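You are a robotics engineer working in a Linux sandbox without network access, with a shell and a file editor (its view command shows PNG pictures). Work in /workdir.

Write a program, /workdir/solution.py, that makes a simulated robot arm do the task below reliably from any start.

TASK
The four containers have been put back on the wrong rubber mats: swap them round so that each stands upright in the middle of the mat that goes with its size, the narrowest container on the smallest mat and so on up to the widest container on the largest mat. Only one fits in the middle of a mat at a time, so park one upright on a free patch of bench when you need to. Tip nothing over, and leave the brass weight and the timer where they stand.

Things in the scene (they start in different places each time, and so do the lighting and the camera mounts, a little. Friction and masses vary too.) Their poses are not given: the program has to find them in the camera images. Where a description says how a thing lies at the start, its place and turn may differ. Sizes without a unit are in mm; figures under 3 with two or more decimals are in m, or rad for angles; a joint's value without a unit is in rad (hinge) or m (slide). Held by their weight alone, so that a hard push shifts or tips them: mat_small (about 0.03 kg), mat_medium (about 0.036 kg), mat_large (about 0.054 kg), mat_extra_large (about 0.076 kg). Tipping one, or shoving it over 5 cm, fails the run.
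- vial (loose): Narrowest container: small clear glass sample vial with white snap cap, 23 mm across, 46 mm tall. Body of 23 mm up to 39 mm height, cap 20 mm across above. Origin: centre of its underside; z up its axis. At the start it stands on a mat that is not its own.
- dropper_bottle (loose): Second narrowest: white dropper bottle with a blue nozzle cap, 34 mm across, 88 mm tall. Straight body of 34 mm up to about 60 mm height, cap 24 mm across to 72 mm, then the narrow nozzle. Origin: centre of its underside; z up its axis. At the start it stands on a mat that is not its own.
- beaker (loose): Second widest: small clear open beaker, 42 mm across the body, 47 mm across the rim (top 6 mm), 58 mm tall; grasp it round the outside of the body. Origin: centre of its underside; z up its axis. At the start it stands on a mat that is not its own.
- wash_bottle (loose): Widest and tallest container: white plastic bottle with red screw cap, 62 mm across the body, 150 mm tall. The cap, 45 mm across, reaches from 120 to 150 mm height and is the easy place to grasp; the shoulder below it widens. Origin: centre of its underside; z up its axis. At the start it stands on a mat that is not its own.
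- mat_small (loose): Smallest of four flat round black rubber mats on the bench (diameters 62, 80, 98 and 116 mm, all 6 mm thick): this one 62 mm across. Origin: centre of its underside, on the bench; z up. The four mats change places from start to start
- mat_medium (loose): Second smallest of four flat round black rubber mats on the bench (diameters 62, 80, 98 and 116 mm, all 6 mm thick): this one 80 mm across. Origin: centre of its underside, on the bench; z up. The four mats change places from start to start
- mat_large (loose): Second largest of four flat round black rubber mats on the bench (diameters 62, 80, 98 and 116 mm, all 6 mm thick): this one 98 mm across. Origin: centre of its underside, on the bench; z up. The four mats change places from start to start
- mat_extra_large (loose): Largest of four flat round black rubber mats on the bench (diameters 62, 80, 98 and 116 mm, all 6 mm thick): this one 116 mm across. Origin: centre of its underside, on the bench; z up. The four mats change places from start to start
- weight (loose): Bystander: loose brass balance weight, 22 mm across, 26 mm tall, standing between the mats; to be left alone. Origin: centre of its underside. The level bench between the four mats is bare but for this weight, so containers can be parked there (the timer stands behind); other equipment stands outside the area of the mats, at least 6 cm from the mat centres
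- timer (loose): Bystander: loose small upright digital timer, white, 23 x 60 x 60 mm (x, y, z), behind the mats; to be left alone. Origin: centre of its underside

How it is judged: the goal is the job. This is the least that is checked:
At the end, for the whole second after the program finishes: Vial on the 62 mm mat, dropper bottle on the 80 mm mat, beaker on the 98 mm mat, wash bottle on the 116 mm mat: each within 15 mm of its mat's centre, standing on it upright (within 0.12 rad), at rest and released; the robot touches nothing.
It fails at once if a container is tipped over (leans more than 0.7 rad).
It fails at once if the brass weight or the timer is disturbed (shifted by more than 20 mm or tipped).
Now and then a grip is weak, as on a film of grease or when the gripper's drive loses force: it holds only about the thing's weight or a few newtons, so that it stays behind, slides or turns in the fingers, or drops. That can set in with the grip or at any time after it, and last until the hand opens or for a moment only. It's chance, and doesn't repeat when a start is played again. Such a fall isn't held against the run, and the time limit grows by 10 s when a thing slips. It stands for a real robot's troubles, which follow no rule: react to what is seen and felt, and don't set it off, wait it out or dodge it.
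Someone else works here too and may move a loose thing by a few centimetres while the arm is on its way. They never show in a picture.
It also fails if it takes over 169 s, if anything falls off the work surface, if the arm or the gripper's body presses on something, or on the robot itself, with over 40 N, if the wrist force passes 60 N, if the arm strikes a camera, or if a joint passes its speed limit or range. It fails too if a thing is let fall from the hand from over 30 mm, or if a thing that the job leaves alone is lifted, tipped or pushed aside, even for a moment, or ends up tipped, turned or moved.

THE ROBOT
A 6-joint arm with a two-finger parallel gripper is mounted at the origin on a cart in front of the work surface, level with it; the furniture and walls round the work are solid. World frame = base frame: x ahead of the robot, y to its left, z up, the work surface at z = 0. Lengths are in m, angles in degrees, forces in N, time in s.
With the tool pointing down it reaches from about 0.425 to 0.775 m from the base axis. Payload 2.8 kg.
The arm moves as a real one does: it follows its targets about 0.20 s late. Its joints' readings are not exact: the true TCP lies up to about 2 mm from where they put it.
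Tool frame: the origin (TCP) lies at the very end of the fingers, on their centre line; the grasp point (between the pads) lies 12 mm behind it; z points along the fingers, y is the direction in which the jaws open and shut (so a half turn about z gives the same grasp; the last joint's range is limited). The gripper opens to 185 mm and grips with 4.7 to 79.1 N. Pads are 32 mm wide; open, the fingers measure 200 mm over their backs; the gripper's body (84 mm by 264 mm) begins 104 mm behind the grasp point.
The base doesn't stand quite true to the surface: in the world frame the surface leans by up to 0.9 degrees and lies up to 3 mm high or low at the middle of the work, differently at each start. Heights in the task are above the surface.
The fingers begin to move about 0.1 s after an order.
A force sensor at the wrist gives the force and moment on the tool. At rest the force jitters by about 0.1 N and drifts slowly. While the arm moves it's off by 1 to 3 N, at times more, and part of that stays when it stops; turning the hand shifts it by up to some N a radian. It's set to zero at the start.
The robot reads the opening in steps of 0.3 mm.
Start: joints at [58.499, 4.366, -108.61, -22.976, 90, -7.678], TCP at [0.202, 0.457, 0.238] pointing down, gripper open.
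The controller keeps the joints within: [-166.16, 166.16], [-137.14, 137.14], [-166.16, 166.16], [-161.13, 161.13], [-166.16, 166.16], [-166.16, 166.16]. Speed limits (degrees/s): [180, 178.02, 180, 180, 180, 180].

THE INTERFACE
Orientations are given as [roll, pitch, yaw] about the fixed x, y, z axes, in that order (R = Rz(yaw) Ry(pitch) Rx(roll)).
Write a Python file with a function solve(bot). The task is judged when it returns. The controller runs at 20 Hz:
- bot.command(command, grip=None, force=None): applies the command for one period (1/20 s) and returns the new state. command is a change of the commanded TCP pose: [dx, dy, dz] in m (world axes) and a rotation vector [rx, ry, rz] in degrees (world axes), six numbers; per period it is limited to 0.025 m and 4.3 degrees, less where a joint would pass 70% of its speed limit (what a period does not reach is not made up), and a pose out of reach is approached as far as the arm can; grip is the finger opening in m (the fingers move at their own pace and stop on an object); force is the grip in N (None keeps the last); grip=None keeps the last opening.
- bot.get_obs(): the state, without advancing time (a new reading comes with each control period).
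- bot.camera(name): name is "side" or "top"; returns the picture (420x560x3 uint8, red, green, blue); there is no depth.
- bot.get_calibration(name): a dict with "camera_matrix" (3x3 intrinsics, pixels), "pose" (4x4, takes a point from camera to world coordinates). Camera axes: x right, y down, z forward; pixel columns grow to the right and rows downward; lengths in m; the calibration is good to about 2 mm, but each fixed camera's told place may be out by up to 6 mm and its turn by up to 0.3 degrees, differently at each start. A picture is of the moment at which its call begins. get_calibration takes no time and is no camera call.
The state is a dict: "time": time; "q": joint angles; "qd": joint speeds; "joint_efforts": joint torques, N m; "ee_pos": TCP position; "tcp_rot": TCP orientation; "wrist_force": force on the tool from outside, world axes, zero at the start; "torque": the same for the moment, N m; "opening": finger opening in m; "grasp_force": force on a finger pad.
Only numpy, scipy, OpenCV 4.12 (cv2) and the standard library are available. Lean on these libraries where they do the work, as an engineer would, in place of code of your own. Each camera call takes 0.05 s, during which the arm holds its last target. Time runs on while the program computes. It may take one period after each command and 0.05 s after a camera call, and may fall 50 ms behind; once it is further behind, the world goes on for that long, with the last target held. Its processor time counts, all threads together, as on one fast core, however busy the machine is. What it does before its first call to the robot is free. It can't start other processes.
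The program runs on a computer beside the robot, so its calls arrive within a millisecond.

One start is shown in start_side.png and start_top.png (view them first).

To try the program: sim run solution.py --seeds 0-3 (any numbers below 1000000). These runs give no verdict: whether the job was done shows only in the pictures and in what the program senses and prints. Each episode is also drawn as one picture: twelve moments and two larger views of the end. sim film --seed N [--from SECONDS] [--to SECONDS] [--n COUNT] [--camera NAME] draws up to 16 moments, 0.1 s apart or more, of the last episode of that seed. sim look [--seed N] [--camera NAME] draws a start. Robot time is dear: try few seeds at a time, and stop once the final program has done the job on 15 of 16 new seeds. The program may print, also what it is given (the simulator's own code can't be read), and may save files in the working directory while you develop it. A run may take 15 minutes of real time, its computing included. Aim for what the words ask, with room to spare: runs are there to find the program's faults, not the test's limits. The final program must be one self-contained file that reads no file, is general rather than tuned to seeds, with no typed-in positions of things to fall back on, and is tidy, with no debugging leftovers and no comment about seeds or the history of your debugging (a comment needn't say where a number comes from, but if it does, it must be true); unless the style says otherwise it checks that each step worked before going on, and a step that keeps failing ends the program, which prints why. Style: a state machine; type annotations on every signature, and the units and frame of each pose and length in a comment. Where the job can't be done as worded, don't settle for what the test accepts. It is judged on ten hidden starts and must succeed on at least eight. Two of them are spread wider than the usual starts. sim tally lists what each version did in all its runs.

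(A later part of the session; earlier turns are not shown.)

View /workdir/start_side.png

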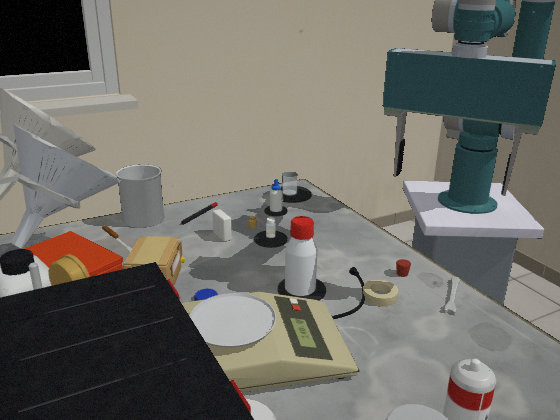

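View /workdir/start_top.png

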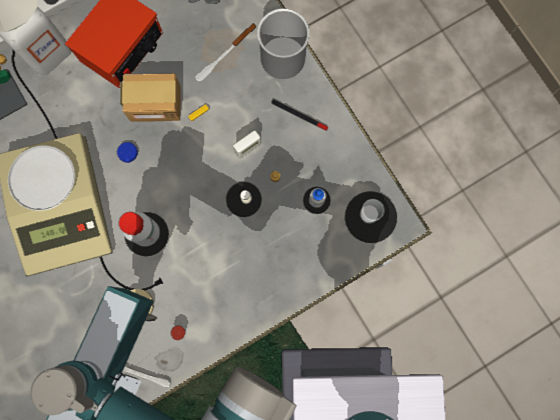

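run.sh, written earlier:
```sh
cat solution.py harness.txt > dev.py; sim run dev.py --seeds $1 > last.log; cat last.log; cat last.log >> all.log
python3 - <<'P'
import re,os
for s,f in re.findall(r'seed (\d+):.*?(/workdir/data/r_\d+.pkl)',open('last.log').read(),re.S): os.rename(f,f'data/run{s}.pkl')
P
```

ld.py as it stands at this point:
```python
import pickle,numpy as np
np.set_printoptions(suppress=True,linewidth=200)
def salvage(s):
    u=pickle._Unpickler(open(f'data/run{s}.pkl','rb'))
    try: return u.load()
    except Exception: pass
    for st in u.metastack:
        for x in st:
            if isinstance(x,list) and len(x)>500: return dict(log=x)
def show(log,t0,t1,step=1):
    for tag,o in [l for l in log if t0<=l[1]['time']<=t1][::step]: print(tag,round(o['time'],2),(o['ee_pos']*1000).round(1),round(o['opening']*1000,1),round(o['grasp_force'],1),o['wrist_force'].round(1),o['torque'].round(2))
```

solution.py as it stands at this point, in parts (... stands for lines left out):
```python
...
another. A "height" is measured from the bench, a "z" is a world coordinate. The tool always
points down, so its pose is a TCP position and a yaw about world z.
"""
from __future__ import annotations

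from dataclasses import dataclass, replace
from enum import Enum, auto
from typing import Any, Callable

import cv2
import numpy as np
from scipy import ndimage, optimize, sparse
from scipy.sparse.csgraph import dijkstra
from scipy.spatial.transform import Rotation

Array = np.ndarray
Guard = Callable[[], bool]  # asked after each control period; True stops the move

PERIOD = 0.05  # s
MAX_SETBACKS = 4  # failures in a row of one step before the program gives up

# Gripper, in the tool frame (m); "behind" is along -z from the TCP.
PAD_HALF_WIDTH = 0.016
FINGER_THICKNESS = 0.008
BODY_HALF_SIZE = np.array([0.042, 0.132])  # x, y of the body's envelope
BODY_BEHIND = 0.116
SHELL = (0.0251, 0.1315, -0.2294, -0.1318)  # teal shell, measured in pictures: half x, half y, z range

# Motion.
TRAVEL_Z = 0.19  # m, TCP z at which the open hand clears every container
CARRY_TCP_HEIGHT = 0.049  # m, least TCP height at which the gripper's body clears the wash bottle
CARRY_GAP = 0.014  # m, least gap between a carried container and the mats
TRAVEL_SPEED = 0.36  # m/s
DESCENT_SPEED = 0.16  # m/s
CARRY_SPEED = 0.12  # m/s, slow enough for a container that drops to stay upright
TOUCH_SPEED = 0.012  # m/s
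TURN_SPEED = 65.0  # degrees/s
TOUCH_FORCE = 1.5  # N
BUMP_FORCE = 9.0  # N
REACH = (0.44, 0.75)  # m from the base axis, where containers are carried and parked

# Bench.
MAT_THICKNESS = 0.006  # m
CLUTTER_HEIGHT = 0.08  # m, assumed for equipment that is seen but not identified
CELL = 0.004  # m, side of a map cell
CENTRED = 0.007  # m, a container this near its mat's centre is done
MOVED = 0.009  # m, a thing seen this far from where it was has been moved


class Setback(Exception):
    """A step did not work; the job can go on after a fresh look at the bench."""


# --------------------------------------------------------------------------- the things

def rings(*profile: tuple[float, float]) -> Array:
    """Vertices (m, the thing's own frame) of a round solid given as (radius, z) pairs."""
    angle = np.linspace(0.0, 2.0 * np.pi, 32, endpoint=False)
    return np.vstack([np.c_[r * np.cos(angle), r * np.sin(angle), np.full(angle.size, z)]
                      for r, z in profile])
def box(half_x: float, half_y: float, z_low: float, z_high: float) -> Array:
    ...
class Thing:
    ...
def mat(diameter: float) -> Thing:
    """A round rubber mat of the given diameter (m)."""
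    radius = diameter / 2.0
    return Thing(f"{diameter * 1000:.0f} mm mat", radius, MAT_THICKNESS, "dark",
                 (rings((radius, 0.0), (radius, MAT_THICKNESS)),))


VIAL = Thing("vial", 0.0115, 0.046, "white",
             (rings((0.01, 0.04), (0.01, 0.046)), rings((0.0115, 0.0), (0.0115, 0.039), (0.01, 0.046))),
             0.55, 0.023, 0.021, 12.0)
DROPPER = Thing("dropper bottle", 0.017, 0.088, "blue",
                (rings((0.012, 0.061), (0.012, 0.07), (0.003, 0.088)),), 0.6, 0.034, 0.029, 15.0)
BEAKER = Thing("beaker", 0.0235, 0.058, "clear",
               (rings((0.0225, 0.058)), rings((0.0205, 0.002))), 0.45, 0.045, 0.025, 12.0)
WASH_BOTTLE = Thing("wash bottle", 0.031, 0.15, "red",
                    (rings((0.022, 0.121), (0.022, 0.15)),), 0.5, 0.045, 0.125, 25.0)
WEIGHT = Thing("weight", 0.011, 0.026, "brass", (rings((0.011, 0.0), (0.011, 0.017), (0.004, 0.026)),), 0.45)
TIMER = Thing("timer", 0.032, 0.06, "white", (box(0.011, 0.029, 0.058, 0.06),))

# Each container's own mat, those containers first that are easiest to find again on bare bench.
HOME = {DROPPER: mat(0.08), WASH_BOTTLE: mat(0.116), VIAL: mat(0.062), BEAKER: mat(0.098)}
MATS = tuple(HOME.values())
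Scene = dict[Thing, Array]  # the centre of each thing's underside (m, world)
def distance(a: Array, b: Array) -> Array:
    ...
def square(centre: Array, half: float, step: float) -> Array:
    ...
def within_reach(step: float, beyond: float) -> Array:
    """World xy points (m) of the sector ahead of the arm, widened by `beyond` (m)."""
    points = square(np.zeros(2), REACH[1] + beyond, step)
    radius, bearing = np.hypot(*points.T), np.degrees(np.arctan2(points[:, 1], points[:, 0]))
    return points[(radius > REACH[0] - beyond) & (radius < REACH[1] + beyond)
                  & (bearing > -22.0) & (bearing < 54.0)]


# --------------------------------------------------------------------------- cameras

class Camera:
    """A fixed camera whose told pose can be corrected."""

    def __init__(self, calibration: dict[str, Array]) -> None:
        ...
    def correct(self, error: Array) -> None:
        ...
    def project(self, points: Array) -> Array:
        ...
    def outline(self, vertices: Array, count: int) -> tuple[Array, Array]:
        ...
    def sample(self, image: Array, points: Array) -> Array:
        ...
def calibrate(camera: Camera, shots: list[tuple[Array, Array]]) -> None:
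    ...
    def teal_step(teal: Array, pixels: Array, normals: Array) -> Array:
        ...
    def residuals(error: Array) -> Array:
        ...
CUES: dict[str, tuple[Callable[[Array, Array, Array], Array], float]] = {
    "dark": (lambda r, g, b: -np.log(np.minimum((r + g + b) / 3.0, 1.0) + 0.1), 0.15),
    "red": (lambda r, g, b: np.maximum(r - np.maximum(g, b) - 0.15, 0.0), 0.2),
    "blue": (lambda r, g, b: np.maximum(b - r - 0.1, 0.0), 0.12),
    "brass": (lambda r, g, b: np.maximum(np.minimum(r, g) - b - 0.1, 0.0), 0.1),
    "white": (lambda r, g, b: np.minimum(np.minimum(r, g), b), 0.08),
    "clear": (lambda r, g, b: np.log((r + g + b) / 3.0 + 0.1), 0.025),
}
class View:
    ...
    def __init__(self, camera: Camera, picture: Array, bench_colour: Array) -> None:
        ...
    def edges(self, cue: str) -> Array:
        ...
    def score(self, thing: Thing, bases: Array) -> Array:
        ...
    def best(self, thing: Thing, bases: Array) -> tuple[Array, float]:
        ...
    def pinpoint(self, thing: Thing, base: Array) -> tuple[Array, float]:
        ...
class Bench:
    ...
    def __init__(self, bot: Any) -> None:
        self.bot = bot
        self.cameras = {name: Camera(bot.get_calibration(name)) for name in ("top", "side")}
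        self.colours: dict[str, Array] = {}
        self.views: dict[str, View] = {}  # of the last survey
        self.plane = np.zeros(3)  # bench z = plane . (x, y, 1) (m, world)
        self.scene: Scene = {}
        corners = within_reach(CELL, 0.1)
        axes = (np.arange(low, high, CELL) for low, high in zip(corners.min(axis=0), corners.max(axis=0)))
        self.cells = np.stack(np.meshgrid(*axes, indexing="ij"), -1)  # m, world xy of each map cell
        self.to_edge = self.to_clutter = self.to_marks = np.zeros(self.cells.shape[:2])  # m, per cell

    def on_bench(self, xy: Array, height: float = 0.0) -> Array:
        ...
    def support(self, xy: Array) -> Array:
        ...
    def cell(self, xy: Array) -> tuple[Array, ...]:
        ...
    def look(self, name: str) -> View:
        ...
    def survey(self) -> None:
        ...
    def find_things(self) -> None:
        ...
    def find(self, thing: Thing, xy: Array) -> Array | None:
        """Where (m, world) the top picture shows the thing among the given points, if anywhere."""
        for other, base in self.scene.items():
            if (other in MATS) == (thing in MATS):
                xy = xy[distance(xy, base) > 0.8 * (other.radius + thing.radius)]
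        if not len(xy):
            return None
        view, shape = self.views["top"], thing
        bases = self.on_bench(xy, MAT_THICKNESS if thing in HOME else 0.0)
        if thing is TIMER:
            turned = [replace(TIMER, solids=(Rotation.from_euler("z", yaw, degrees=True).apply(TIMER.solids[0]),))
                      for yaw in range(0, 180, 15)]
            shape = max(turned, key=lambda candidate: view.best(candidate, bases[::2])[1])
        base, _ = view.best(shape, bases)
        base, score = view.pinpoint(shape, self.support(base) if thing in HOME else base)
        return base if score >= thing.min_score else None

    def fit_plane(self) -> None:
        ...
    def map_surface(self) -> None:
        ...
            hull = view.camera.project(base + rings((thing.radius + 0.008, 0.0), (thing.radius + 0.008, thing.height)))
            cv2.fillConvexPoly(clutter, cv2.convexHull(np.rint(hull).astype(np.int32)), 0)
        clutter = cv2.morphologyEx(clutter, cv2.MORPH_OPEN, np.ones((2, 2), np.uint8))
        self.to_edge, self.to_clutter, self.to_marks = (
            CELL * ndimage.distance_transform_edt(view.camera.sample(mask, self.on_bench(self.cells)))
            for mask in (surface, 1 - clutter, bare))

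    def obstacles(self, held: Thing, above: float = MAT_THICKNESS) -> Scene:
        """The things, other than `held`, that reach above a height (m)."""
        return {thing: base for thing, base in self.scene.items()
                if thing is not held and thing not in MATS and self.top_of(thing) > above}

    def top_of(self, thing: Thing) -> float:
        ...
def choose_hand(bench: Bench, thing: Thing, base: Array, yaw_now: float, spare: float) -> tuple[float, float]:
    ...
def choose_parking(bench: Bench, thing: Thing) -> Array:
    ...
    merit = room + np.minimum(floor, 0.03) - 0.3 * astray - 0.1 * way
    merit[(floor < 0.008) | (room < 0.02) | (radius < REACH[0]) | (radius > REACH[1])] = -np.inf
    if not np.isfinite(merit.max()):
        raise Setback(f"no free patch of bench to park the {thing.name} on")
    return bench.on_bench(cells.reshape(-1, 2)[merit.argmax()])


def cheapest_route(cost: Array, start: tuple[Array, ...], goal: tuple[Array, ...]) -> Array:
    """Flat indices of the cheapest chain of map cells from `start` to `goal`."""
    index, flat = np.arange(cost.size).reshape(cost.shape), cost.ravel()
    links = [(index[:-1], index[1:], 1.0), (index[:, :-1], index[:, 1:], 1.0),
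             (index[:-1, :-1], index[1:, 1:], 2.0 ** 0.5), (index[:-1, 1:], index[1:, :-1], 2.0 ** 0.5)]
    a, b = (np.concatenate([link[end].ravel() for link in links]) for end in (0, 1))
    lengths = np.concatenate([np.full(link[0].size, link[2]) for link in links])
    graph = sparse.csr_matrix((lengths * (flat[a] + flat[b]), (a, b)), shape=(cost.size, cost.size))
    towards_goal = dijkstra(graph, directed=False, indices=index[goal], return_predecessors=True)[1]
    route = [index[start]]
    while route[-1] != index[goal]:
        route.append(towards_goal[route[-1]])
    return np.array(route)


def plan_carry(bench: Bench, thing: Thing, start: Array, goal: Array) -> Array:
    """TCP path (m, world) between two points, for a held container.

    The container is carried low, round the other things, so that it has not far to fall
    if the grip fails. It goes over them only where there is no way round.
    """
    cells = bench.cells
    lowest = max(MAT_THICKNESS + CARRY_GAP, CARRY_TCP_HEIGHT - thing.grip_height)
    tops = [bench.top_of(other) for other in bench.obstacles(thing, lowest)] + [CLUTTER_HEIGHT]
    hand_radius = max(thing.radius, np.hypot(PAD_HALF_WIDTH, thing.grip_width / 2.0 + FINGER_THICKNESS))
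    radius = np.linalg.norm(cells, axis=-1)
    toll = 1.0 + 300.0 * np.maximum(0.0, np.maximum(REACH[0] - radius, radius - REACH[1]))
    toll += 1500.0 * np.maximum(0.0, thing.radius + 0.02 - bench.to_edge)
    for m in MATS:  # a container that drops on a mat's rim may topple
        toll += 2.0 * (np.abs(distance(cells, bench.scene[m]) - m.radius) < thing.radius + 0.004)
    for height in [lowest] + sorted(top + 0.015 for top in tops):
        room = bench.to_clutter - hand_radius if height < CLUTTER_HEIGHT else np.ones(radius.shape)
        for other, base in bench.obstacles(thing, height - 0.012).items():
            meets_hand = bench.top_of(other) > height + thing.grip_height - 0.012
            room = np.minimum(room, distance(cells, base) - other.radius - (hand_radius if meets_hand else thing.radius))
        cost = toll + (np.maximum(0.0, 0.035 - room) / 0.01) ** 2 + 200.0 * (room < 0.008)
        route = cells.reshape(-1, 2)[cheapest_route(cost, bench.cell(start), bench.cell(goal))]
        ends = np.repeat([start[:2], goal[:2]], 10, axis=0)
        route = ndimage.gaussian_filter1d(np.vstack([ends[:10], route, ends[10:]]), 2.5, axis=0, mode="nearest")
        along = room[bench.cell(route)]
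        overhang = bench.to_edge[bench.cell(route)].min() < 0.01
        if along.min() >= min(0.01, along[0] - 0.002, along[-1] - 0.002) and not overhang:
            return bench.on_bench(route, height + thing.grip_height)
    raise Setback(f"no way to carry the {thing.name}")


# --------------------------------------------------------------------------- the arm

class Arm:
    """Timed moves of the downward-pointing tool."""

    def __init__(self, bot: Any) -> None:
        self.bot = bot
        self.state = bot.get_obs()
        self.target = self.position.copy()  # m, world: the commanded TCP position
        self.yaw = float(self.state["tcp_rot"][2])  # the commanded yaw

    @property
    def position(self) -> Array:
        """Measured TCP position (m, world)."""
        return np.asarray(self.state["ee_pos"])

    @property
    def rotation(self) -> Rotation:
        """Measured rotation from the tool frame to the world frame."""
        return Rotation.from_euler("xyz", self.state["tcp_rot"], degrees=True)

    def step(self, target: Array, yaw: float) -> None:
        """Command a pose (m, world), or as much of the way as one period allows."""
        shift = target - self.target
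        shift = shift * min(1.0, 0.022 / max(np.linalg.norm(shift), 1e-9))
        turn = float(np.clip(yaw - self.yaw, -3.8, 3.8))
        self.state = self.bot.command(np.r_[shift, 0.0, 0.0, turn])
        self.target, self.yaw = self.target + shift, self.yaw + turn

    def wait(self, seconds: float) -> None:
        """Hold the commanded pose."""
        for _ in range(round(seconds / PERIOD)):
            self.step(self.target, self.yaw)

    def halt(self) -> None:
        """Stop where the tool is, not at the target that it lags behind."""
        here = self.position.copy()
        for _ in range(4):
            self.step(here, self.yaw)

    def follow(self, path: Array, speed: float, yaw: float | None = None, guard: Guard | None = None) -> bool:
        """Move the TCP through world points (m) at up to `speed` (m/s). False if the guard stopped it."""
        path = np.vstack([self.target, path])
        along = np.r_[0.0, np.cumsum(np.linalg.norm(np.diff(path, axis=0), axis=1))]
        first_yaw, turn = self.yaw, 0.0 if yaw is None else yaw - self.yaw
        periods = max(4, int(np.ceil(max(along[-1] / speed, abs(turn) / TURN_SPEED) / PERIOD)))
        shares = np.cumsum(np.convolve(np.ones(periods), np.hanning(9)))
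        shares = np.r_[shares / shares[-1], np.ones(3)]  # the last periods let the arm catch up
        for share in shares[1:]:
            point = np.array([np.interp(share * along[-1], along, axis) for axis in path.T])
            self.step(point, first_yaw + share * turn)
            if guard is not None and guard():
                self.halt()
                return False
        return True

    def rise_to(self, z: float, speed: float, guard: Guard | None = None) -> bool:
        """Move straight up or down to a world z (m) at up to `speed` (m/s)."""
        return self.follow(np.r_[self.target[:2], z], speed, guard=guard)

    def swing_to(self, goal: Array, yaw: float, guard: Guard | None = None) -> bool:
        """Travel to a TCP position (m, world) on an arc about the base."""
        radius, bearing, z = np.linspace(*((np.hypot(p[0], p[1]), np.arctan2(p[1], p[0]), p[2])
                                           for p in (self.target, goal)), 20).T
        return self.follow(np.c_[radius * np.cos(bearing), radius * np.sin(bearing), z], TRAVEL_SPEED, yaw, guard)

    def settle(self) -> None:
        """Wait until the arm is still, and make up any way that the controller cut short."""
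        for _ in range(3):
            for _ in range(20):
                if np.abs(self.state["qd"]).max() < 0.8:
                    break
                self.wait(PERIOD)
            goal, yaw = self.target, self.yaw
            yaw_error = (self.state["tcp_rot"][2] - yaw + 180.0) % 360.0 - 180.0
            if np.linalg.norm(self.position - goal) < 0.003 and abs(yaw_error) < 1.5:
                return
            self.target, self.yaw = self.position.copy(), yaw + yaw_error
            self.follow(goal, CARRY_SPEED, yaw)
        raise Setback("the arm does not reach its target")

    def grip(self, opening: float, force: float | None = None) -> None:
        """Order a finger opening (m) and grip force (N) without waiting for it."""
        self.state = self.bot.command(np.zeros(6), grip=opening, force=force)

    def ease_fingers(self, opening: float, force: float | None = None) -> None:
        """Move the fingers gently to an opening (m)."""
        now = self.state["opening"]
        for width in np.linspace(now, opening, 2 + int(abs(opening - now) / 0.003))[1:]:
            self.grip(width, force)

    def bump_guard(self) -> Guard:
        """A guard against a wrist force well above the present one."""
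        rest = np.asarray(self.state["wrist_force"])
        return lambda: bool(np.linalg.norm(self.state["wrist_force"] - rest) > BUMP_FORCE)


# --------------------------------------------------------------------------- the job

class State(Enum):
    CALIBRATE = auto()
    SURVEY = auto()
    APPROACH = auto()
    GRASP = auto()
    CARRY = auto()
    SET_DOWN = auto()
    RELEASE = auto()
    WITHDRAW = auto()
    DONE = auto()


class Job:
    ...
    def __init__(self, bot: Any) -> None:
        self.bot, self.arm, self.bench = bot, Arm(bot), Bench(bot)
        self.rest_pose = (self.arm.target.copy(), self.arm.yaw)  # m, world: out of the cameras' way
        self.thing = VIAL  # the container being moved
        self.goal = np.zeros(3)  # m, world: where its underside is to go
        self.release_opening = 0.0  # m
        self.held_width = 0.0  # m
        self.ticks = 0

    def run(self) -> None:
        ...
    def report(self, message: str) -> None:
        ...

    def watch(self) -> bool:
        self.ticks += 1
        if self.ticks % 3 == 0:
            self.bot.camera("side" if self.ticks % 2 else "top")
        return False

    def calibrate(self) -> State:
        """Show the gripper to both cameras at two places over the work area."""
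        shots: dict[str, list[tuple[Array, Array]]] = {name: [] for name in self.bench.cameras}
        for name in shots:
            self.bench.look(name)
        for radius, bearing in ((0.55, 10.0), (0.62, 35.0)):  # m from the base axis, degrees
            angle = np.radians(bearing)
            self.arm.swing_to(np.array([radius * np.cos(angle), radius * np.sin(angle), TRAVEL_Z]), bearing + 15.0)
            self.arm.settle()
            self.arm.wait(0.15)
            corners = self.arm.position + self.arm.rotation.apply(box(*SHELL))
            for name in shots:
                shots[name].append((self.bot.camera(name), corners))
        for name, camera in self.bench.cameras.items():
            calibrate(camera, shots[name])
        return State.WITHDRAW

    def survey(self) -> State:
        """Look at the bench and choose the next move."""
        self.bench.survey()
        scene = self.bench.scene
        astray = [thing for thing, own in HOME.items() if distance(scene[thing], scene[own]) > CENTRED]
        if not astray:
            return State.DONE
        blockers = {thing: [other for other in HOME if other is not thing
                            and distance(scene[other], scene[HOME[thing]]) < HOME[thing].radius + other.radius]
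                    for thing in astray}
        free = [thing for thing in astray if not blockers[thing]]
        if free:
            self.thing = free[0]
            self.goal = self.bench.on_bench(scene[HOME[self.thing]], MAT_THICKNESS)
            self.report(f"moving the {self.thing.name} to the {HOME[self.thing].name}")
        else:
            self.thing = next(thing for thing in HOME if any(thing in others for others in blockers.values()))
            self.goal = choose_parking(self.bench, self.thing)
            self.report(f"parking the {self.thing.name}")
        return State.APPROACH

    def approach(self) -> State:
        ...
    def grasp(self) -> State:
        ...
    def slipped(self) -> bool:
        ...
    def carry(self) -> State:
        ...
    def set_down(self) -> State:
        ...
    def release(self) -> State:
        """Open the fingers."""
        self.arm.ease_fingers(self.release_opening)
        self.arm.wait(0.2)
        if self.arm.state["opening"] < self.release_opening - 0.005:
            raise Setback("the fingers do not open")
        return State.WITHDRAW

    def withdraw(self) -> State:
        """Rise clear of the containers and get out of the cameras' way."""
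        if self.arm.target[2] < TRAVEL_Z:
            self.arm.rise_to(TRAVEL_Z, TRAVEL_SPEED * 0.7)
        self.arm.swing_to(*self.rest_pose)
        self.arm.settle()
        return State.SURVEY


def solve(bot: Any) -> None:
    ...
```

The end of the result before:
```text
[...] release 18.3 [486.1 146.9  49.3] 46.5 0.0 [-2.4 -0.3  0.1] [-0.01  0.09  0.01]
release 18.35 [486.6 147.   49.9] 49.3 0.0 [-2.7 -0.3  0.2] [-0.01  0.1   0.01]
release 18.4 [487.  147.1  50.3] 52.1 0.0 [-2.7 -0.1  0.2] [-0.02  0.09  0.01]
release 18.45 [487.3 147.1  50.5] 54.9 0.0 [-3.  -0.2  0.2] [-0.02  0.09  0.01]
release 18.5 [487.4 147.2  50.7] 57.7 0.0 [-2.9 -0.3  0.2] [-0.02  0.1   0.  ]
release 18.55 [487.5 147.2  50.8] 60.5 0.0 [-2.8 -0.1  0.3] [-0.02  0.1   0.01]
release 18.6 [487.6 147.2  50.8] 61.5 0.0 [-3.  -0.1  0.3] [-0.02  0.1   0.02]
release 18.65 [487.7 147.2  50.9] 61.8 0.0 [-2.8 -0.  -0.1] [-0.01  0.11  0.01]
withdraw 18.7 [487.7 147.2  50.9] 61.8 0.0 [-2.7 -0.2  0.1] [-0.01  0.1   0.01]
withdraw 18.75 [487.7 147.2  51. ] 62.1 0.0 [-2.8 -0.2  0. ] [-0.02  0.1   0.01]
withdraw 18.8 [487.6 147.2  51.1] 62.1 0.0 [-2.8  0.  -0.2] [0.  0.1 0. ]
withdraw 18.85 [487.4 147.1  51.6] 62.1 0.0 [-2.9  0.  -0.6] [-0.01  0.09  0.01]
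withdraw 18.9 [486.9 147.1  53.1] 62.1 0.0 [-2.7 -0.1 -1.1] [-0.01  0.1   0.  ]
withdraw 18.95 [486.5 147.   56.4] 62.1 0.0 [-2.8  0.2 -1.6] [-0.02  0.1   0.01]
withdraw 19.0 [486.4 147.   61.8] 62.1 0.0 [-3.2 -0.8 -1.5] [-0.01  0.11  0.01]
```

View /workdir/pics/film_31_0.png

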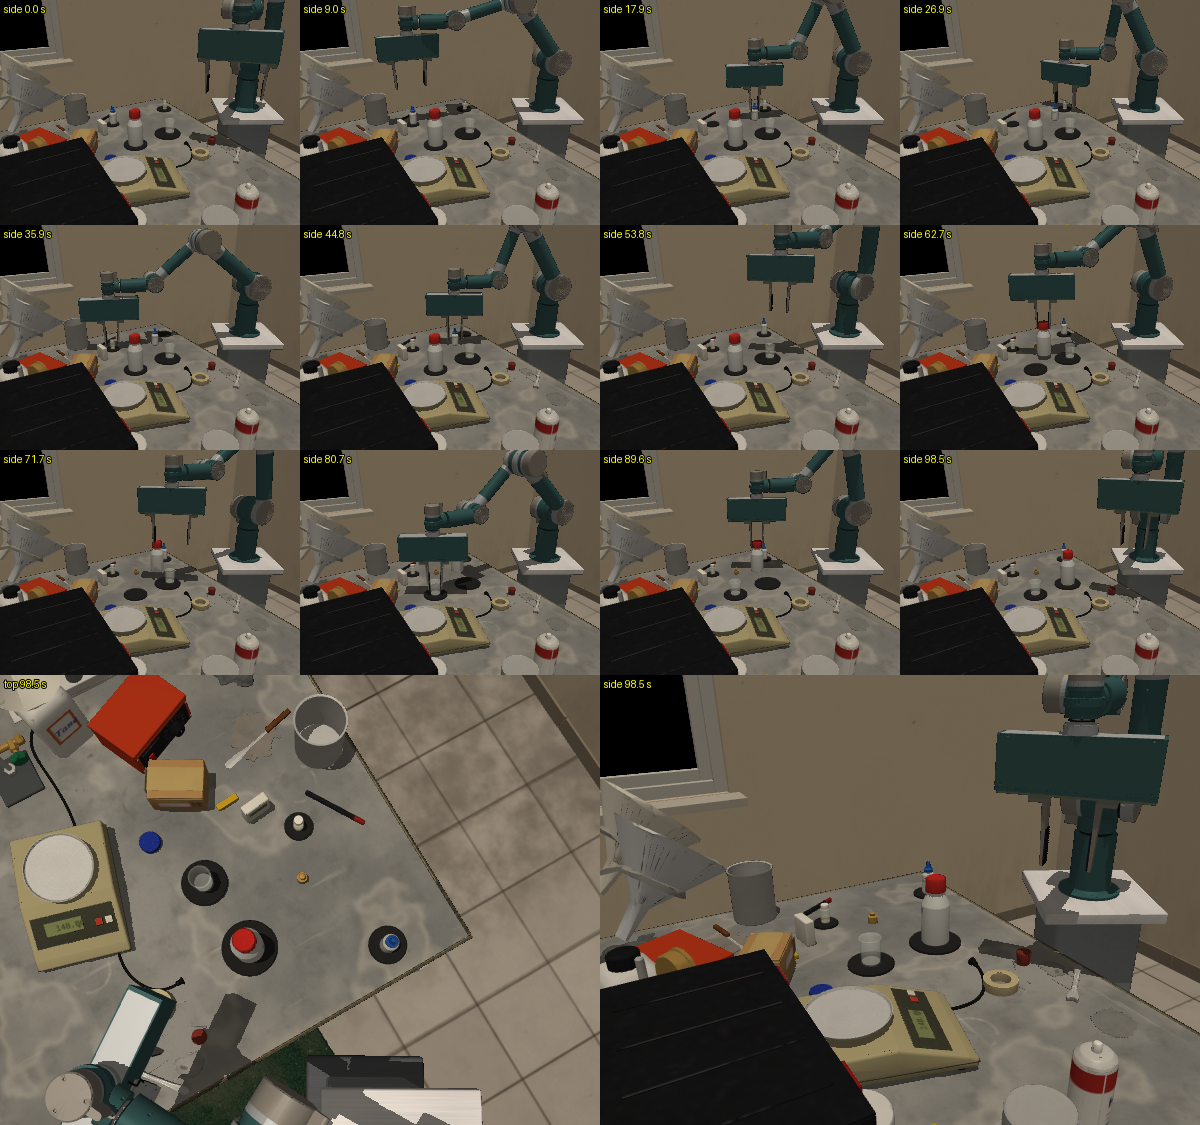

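```bash
cd /workdir; rm data/run*.pkl; python3 - <<'E'
s=open('solution.py').read()
def rep(a,b):
    global s
    assert s.count(a)==1,a
    s=s.replace(a,b)
def between(a,b,new):
    global s
    i=s.index(a);j=s.index(b,i);s=s[:i]+new+s[j:]
rep("TOUCH_SPEED = 0.012  # m/s\n","LOWERING_SPEED = 0.018  # m/s\nTOUCH_SPEED = 0.006  # m/s, for the last millimetres\n")
rep("MAX_SETBACKS = 4  # failures in a row of one step before the program gives up\n","MAX_SETBACKS = 4  # failures in a row of one step before the program gives up\nMAX_MOVES = 7  # tries at moving one container before the program gives up\nPERIODS_PER_PICTURE = 4  # while the arm is on its way\n")
rep("MOVED = 0.009  # m, a thing seen this far from where it was has been moved\n","MOVED = 0.009  # m, a thing seen this far from where it was has been moved\nSLID = 0.007  # m, a held container seen this far below its place has slipped\n")
rep("0.045, 0.125, 25.0","0.045, 0.125, 20.0")
rep("0.55, 0.023, 0.021","0.55, 0.0225, 0.021")
rep("0.6, 0.034, 0.029","0.6, 0.0335, 0.029")
rep("0.45, 0.045, 0.025","0.45, 0.044, 0.025")
rep("Guard = Callable[[], bool]  # asked after each control period; True stops the move","Check = Callable[[], None]  # run after each control period of a move; raises a Setback to stop it")
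rep('''        self.scene: Scene = {}
''','''        self.scene: Scene = {}
        self.shapes: dict[Thing, Thing] = {}  # each thing, turned as it was last seen
''')
rep('''        return base if score >= thing.min_score else None
''','''        self.shapes[thing] = shape
        return base if score >= thing.min_score else None
''')
rep('''    def obstacles(self''','''    def spot_move(self, name: str, view: View, held: Thing | None) -> Thing | None:
        """A thing that the named camera's new picture shows away from its place, which is then updated.

        A thing that is merely hidden does not count: it must show somewhere else, where the
        last survey's picture has nothing like it.
        """
        survey = self.views[name]
        for thing, base in self.scene.items():
            if thing is held:
                continue
            shape, height = self.shapes[thing], float(base[2] - self.on_bench(base)[2])
            in_place = self.on_bench(square(base, 0.006, 0.0015), height)
            then, now = (picture.best(shape, in_place)[1] for picture in (survey, view))
            if now > max(0.7 * then, 0.3):
                continue
            round_about = self.on_bench(square(base, 0.06, 0.002), height)
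            seen, score = view.best(shape, round_about)
            if (distance(seen, base) > MOVED and score > max(0.5, 0.7 * then, now + 0.25)
                    and score > survey.score(shape, seen[None])[0] + 0.3):
                self.scene[thing] = seen
                return thing
        return None

    def obstacles(self''')
rep('''def cheapest_route''','''def choose_refuge(bench: Bench, thing: Thing, here: Array) -> Array:
    """The nearest place (m, world xy) where a container can stand, off the mats' rims and other things."""
    cells = bench.cells
    safe = np.minimum(bench.to_edge, bench.to_clutter) > thing.radius + 0.005
    for m in MATS:
        beyond_rim = distance(cells, bench.scene[m]) - m.radius
        safe &= (beyond_rim < -0.7 * thing.radius) | (beyond_rim > thing.radius + 0.004)
    for other, base in bench.obstacles(thing).items():
        safe &= distance(cells, base) > other.radius + thing.radius + 0.012
    if safe[bench.cell(here)] or not safe.any():
        return here[:2]
    return cells[safe][distance(cells[safe], here).argmin()]


def cheapest_route''')
between("    def halt(self)","    def settle(self)",'''    def halt(self) -> None:
        """Stop where the tool is, not at the target that it lags behind."""
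        here = self.position.copy()
        for _ in range(5):
            self.step(here, self.yaw)

    def follow(self, path: Array, speed: float, yaw: float | None = None, checks: Sequence[Check] = ()) -> None:
        """Move the TCP through world points (m) at up to `speed` (m/s), running the checks on the way."""
        path = np.vstack([self.target, path])
        along = np.r_[0.0, np.cumsum(np.linalg.norm(np.diff(path, axis=0), axis=1))]
        first_yaw, turn = self.yaw, 0.0 if yaw is None else yaw - self.yaw
        periods = max(4, int(np.ceil(max(along[-1] / speed, abs(turn) / TURN_SPEED) / PERIOD)))
        shares = np.cumsum(np.convolve(np.ones(periods), np.hanning(9)))
        shares = np.r_[shares / shares[-1], np.ones(3)]  # the last periods let the arm catch up
        try:
            for share in shares[1:]:
                point = np.array([np.interp(share * along[-1], along, axis) for axis in path.T])
                self.step(point, first_yaw + share * turn)
                for check in checks:
                    check()
        except Setback:
            self.halt()
            raise

    def move_to_z(self, z: float, speed: float, checks: Sequence[Check] = ()) -> None:
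        """Move straight up or down to a world z (m) at up to `speed` (m/s)."""
        self.follow(np.r_[self.target[:2], z], speed, checks=checks)

    def swing_to(self, goal: Array, yaw: float, checks: Sequence[Check] = ()) -> None:
        """Travel to a TCP position (m, world) on an arc about the base."""
        radius, bearing, z = np.linspace(*((np.hypot(p[0], p[1]), np.arctan2(p[1], p[0]), p[2])
                                           for p in (self.target, goal)), 20).T
        self.follow(np.c_[radius * np.cos(bearing), radius * np.sin(bearing), z], TRAVEL_SPEED, yaw, checks)

''')
rep("Any, Callable","Any, Callable, Sequence")
between("    def bump_guard","# ------------------------------------------------------------------------",'''    def bump_check(self) -> Check:
        """A check against a sudden change of the wrist force; its slow wander is ignored."""
        forces = [self.state["wrist_force"]]

        def check() -> None:
            """Compare the newest force with those of the last second."""
            forces.append(self.state["wrist_force"])
            if np.linalg.norm(forces[-1] - np.median(forces[-20:], axis=0)) > BUMP_FORCE:
                raise Setback("the hand met something on its way")

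        return check


''')
rep("BUMP_FORCE = 9.0","BUMP_FORCE = 6.0")
rep("    SET_DOWN = auto()\n","    TAKE_REFUGE = auto()\n    SET_DOWN = auto()\n")
rep("    DONE = auto()\n","    DONE = auto()\n    FAILED = auto()\n")
rep("class State(Enum):\n",'class State(Enum):\n    """The steps of the job."""\n')
between("        self.release_opening = 0.0  # m\n","    def calibrate(self)",'''        self.moves = dict.fromkeys(HOME, 0)  # tries at each container
        self.holding = False
        self.held_width = 0.0  # m, between the pads when the grip was made
        self.release_opening = 0.0  # m
        self.periods = 0  # spent on the lookout

    def run(self) -> None:
        """Step through the states until the job is done or a step keeps failing."""
        handlers = {  # each state's handler, and the state that follows a setback in it
            State.CALIBRATE: (self.calibrate, State.CALIBRATE),
            State.SURVEY: (self.survey, State.WITHDRAW),
            State.APPROACH: (self.approach, State.WITHDRAW),
            State.GRASP: (self.grasp, State.RELEASE),
            State.CARRY: (self.carry, State.TAKE_REFUGE),
            State.TAKE_REFUGE: (self.take_refuge, State.SET_DOWN),
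            State.SET_DOWN: (self.set_down, State.RELEASE),
            State.RELEASE: (self.release, State.RELEASE),
            State.WITHDRAW: (self.withdraw, State.WITHDRAW),
        }
        setbacks = dict.fromkeys(handlers, 0)
        state = State.CALIBRATE
        while state in handlers:
            handler, following = handlers[state]
            try:
                following = handler()
                setbacks[state] = 0
            except Setback as setback:
                setbacks[state] += 1
                self.report(f"{state.name}: {setback}")
                if setbacks[state] >= MAX_SETBACKS and (not self.holding or state is State.RELEASE):
                    self.report(f"giving up: {state.name} keeps failing")
                    following = State.FAILED
            state = following

    def report(self, message: str) -> None:
        """Print a message with the time."""
        print(f"{self.bot.get_obs()['time']:6.1f} s  {message}")

    def check_picture(self, name: str) -> None:
        """Check in a new picture that nothing has been moved and that a held container is in place."""
        view = self.bench.look(name)
        moved = self.bench.spot_move(name, view, self.thing if self.holding else None)
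        if moved is not None:
            raise Setback(f"the {moved.name} has been moved")
        if self.holding and name == "side":
            base = self.arm.position - np.array([0.0, 0.0, self.thing.grip_height])
            offsets = np.array([(x, 0.0, -drop) for x in np.arange(-0.004, 0.0041, 0.001)
                                for drop in np.arange(-0.003, 0.03, 0.001)])  # m, world axes
            scores, low = view.score(self.thing, base + offsets), offsets[:, 2] < -SLID
            if scores[low].max() > max(0.45, scores[~low].max() + 0.15):
                raise Setback(f"the {self.thing.name} is seen sliding out of the fingers")

    def keep_lookout(self) -> None:
        """Check a picture every few periods, from the two cameras in turn."""
        self.periods += 1
        count, rest = divmod(self.periods, PERIODS_PER_PICTURE)
        if rest == 0:
            self.check_picture("top" if count % 3 == 0 else "side")

    def check_grip(self) -> None:
        """Check by feel that the container is still held as it was."""
        if abs(self.arm.state["opening"] - self.held_width) > 0.0012:
            raise Setback(f"the {self.thing.name} has shifted in the fingers")
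        if self.arm.state["grasp_force"] < 0.6 * self.thing.grip_force:
            raise Setback(f"the grip on the {self.thing.name} is weak")

''')
rep('''        if not astray:
            return State.DONE
''','''        if not astray:
            self.report("done: every container stands in the middle of its own mat")
            return State.DONE
''')
between("        return State.APPROACH\n","    def withdraw(self)",'''        self.moves[self.thing] += 1
        if self.moves[self.thing] > MAX_MOVES:
            self.report(f"giving up: {MAX_MOVES} tries have not brought the {self.thing.name} to its mat")
            return State.FAILED
        return State.APPROACH

    def approach(self) -> State:
        """Bring the open fingers down round the container."""
        arm, base = self.arm, self.bench.scene[self.thing]
        yaw, self.release_opening = choose_hand(self.bench, self.thing, base, arm.yaw, 0.045)
        arm.grip(self.release_opening)
        arm.swing_to(np.r_[base[:2], TRAVEL_Z], yaw, [self.keep_lookout])
        arm.settle()
        arm.move_to_z(base[2] + self.thing.grip_height, DESCENT_SPEED, [arm.bump_check(), self.keep_lookout])
        arm.settle()
        for name in self.bench.cameras:
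            self.check_picture(name)
        return State.GRASP

    def grasp(self) -> State:
        """Close on the container and check the width and the force between the pads."""
        arm, thing = self.arm, self.thing
        arm.grip(thing.grip_width + 0.014, thing.grip_force)
        for _ in range(20):
            if arm.state["opening"] < thing.grip_width + 0.035:
                break
            arm.wait(PERIOD)
        arm.ease_fingers(thing.grip_width + 0.014, thing.grip_width - 0.008)
        arm.grip(0.0)
        arm.wait(0.2)
        self.held_width = arm.state["opening"]
        if abs(self.held_width - thing.grip_width) > 0.004:
            raise Setback(f"the fingers closed to {self.held_width * 1000:.0f} mm, not on the {thing.name}")
        self.check_grip()
        self.holding = True
        return State.CARRY

    def carry(self) -> State:
        """Lift the container a little and take it over its goal."""
        arm, thing = self.arm, self.thing
        self.release_opening = thing.grip_width + 0.016
        path = plan_carry(self.bench, thing, arm.target, self.goal)
        yaw, opening = choose_hand(self.bench, thing, self.goal, arm.yaw, 0.014)
        checks = [self.check_grip, arm.bump_check(), self.keep_lookout]
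        arm.move_to_z(path[0, 2], CARRY_SPEED / 2.0, checks)
        arm.follow(path, CARRY_SPEED, yaw, checks)
        arm.settle()
        for name in self.bench.cameras:
            self.check_picture(name)
        self.release_opening = opening
        return State.SET_DOWN

    def take_refuge(self) -> State:
        """After a setback on the way, find the nearest place to put the container down."""
        arm, thing = self.arm, self.thing
        if arm.state["opening"] < thing.grip_width / 2.0:
            self.report(f"the {thing.name} is out of the fingers")
            return State.RELEASE
        refuge = choose_refuge(self.bench, thing, arm.target)
        if distance(refuge, arm.target) > 0.0:
            arm.follow(np.r_[refuge, arm.target[2]], CARRY_SPEED / 2.0, checks=[arm.bump_check()])
        return State.SET_DOWN

    def set_down(self) -> State:
        """Lower the container until the wrist feels it stand."""
        arm, thing = self.arm, self.thing
        rest_z = self.bench.support(arm.target)[2] + thing.grip_height  # m, world: TCP z expected then
        forces = [arm.state["wrist_force"][2]]
        while arm.target[2] > rest_z - 0.006:
            if arm.state["opening"] < thing.grip_width / 2.0:
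                raise Setback(f"the {thing.name} is out of the fingers")
            speed = LOWERING_SPEED if arm.target[2] > rest_z + 0.003 else TOUCH_SPEED
            arm.step(arm.target - np.array([0.0, 0.0, speed * PERIOD]), arm.yaw)
            forces.append(arm.state["wrist_force"][2])
            if forces[-1] - np.median(forces[-10:]) > TOUCH_FORCE:
                arm.halt()
                return State.RELEASE
        raise Setback(f"the {thing.name} was not felt to touch down")

    def release(self) -> State:
        """Open the fingers."""
        self.arm.ease_fingers(self.arm.state["opening"], self.release_opening)
        self.arm.wait(0.2)
        if self.arm.state["opening"] < self.release_opening - 0.005:
            raise Setback("the fingers do not open")
        self.holding = False
        return State.WITHDRAW

''')
between("    def ease_fingers","    def bump_check",'''    def ease_fingers(self, start: float, end: float) -> None:
        """Move the fingers gently from one opening to another (m)."""
        for opening in np.linspace(start, end, 2 + int(abs(end - start) / 0.003))[1:]:
            self.grip(opening)

''')
rep("self.arm.rise_to(TRAVEL_Z","self.arm.move_to_z(TRAVEL_Z")
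open('solution.py','w').write(s)
h=open('harness.txt').read()
h=h.replace("im=s.b.camera(n); s.frames.append((s.tag,n,o,im,s.job.thing.name))","im=s.b.camera(n); s.frames.append((s.tag,n,o,im[(50 if n=='top' else 110):(360 if n=='top' else 330),(100 if n=='top' else 160):(450 if n=='top' else 390)].copy(),s.job.thing.name))")
h=h.replace("carry set_down","carry take_refuge set_down")
h=h.replace("    _pk.dump(dict(log=r.log,frames=r.frames,","    _pk.dump(r.frames[200:400],open(f+'2','wb'))\n    _pk.dump(dict(log=r.log,frames=r.frames[:200],")
h=h.replace("                if n=='survey':","                if n=='set_down': print('      touch',round(float(j.arm.position[2]-j.bench.support(j.arm.target)[2]-j.thing.grip_height)*1000,1))\n                if n=='survey':")
open('harness.txt','w').write(h)
r=open('run.sh').read().replace("os.rename(f,f'data/run{s}.pkl')","os.rename(f,f'data/run{s}.pkl');os.rename(f+'2',f'data/run{s}.pkl2')");open('run.sh','w').write(r)
E
cat >> ld.py <<'E'
def load(s):
    d=pickle.load(open(f'data/run{s}.pkl','rb'));d['frames']+=pickle.load(open(f'data/run{s}.pkl2','rb'));return d
def full(fr):
    im=np.full((420,560,3),120,np.uint8);y,x=(50,100) if fr[1]=='top' else (110,160);im[y:y+fr[3].shape[0],x:x+fr[3].shape[1]]=fr[3];return im
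E
time bash run.sh 3-6
```

```text
seed 3: ran (111.72 s, 0.72 s of it while the program computed)
  peaks (forces smoothed over 0.04 s; joint_speed as a share of its limit): {'wrist_N': 23.65, 'joint_speed': 0.43}
  printed:
       6.2 s  parking the dropper bottle
      13.8 s  CARRY: the grip on the dropper bottle is weak
          touch 3.7
      19.1 s  parking the dropper bottle
          touch 0.4
      34.5 s  moving the wash bottle to the 116 mm mat
          changed dropper bottle [ 18. 144.  -5.] goal err [-0.   0.5  0. ]
          touch 1.1
      48.6 s  moving the dropper bottle to the 80 mm mat
          changed wash bottle [  64. -219.   -0.] goal err [-0.   0.5 -0. ]
          touch 0.7
      62.6 s  parking the vial
          changed dropper bottle [-95.  68.   5.] goal err [-0.5 -0.  -0. ]
          touch 1.4
      78.7 s  moving the beaker to the 98 mm mat
          changed vial [ -56. -232.   -8.] goal err [ 1.  -1.5  0. ]
          touch 0.1
      95.1 s  moving the vial to the 62 mm mat
          changed beaker [-67. 218.   0.] goal err [ 1.5 -0.5  0. ]
          touch 0.4
     110.3 s  done: every container stands in the middle of its own mat
          changed vial [110.  15.   8.] goal err [1.5 0.5 0. ]
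    final mm [0.5, 0.5, 1.6, 1.6] plane [ 0.0163  0.0066 -0.0141]
    /workdir/data/r_1799216690405406311.pkl
seed 4: ran (121.35 s, 0.35 s of it while the program computed)
  peaks (forces smoothed over 0.04 s; joint_speed as a share of its limit): {'wrist_N': 17.17, 'joint_speed': 0.53}
  printed:
       6.1 s  parking the dropper bottle
      12.7 s  CARRY: the hand met something on its way
          touch 0.8
      17.5 s  parking the dropper bottle
          touch 0.9
      32.6 s  moving the wash bottle to the 116 mm mat
          changed dropper bottle [-168.   33.   -5.] goal err [-0. -0. -0.]
      38.8 s  CARRY: the beaker has been moved
          touch 4.1
      43.6 s  moving the wash bottle to the 116 mm mat
          changed wash bottle [ 13. -12.  -0.] goal err [-147.   164.     0.7]
      48.8 s  CARRY: the beaker has been moved
          touch 0.7
      53.1 s  moving the wash bottle to the 116 mm mat
      58.9 s  CARRY: the beaker has been moved
          touch 0.7
      63.4 s  moving the wash bottle to the 116 mm mat
      68.6 s  CARRY: the beaker has been moved
          touch 1.6
      72.8 s  moving the wash bottle to the 116 mm mat
      79.3 s  CARRY: the beaker has been moved
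          touch 0.7
      85.1 s  moving the dropper bottle to the 80 mm mat
          changed wash bottle [ 41. -42.  -6.] goal err [-104.   121.5   -5.5]
          touch 0.5
      99.6 s  moving the wash bottle to the 116 mm mat
          changed dropper bottle [-18. 131.   6.] goal err [ 1.  -0.5 -0. ]
     105.0 s  CARRY: the beaker has been moved
          touch 0.7
     109.2 s  moving the wash bottle to the 116 mm mat
     115.0 s  CARRY: the beaker has been moved
          touch 0.7
     120.0 s  moving the wash bottle to the 116 mm mat
     120.0 s  giving up: 7 tries have not brought the wash bottle to its mat
    final mm [1.1, 159.9, 468.7, 475.7] plane [-0.006  -0.0013  0.0055]
    /workdir/data/r_1799216720409145754.pkl
seed 5: ran (105.04 s, 0.69 s of it while the program computed)
  peaks (forces smoothed over 0.04 s; joint_speed as a share of its limit): {'wrist_N': 12.99, 'joint_speed': 0.41}
  printed:
       6.2 s  parking the dropper bottle
          touch 0.3
      19.6 s  moving the wash bottle to the 116 mm mat
          changed dropper bottle [123.  28.  -5.] goal err [ 0.5 -0.  -0. ]
          touch 0.9
      34.5 s  moving the beaker to the 98 mm mat
          changed wash bottle [-198.  242.    3.] goal err [ 0.5 -1.   0. ]
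      40.5 s  CARRY: the vial has been moved
          touch 0.6
      45.6 s  moving the beaker to the 98 mm mat
      51.5 s  CARRY: the vial has been moved
          touch 0.5
      56.3 s  moving the beaker to the 98 mm mat
          touch 0.8
      75.0 s  moving the vial to the 62 mm mat
          changed beaker [  50. -376.   -5.] goal err [1. 1. 0.]
          touch 0.5
      90.0 s  moving the dropper bottle to the 80 mm mat
          changed vial [-25. 193.   3.] goal err [ 0.5 -0.5 -0. ]
          touch 0.7
     103.6 s  done: every container stands in the middle of its own mat
          changed dropper bottle [  48. -101.    5.] goal err [-0.5 -0.  -0. ]
    final mm [0.5, 1.1, 0.7, 1.4] plane [ 0.0015  0.0137 -0.0059]
    /workdir/data/r_1799216708449482273.pkl
seed 6: ran (109.58 s, 0.78 s of it while the program computed)
  peaks (forces smoothed over 0.04 s; joint_speed as a share of its limit): {'wrist_N': 15.43, 'joint_speed': 0.36}
  printed:
       6.2 s  parking the dropper bottle
          touch -0.9
      21.9 s  moving the wash bottle to the 116 mm mat
          changed dropper bottle [154.  79.  -6.] goal err [1. 1. 0.]
      30.6 s  CARRY: the grip on the wash bottle is weak
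          touch 5.8
      35.1 s  moving the dropper bottle to the 80 mm mat
          changed wash bottle [-136.   60.    1.] goal err [ 21.  -17.   -0.2]
          touch 1.3
      50.3 s  moving the wash bottle to the 116 mm mat
          changed dropper bottle [  -9. -134.    5.] goal err [ 1.5 -0.5 -0. ]
      52.4 s  APPROACH: the vial has been moved
      54.3 s  moving the wash bottle to the 116 mm mat
          touch 0.8
      66.3 s  parking the vial
          changed wash bottle [-20.  16.   0.] goal err [ 0.5 -0.5 -0. ]
          touch 1.7
      80.9 s  moving the beaker to the 98 mm mat
          changed vial [-116.  -19.   -6.] goal err [ 1.5 -0.5 -0. ]
          touch -0.1
      94.8 s  moving the vial to the 62 mm mat
          changed beaker [110. -64.  -1.] goal err [-0.5  1.   0. ]
      97.4 s  APPROACH: the vial has been moved
      99.3 s  moving the vial to the 62 mm mat
     101.1 s  APPROACH: the vial has been moved
     102.8 s  moving the vial to the 62 mm mat
     104.7 s  APPROACH: the vial has been moved
     106.4 s  moving the vial to the 62 mm mat
     108.2 s  APPROACH: the vial has been moved
     108.2 s  giving up: APPROACH keeps failing
    final mm [1.6, 1.1, 47.0, 1.0] plane [-0.0033  0.0067  0.0005]
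    /workdir/data/r_1799216707029731343.pkl
seed 3 drawn, picture: /workdir/pics/film_35_3.png
seed 4 drawn, picture: /workdir/pics/film_35_4.png
seed 5 drawn, picture: /workdir/pics/film_35_5.png
seed 6 drawn, picture: /workdir/pics/film_35_6.png
4 run

real	5m41.102s
user	0m0.088s
sys	0m0.031s
```

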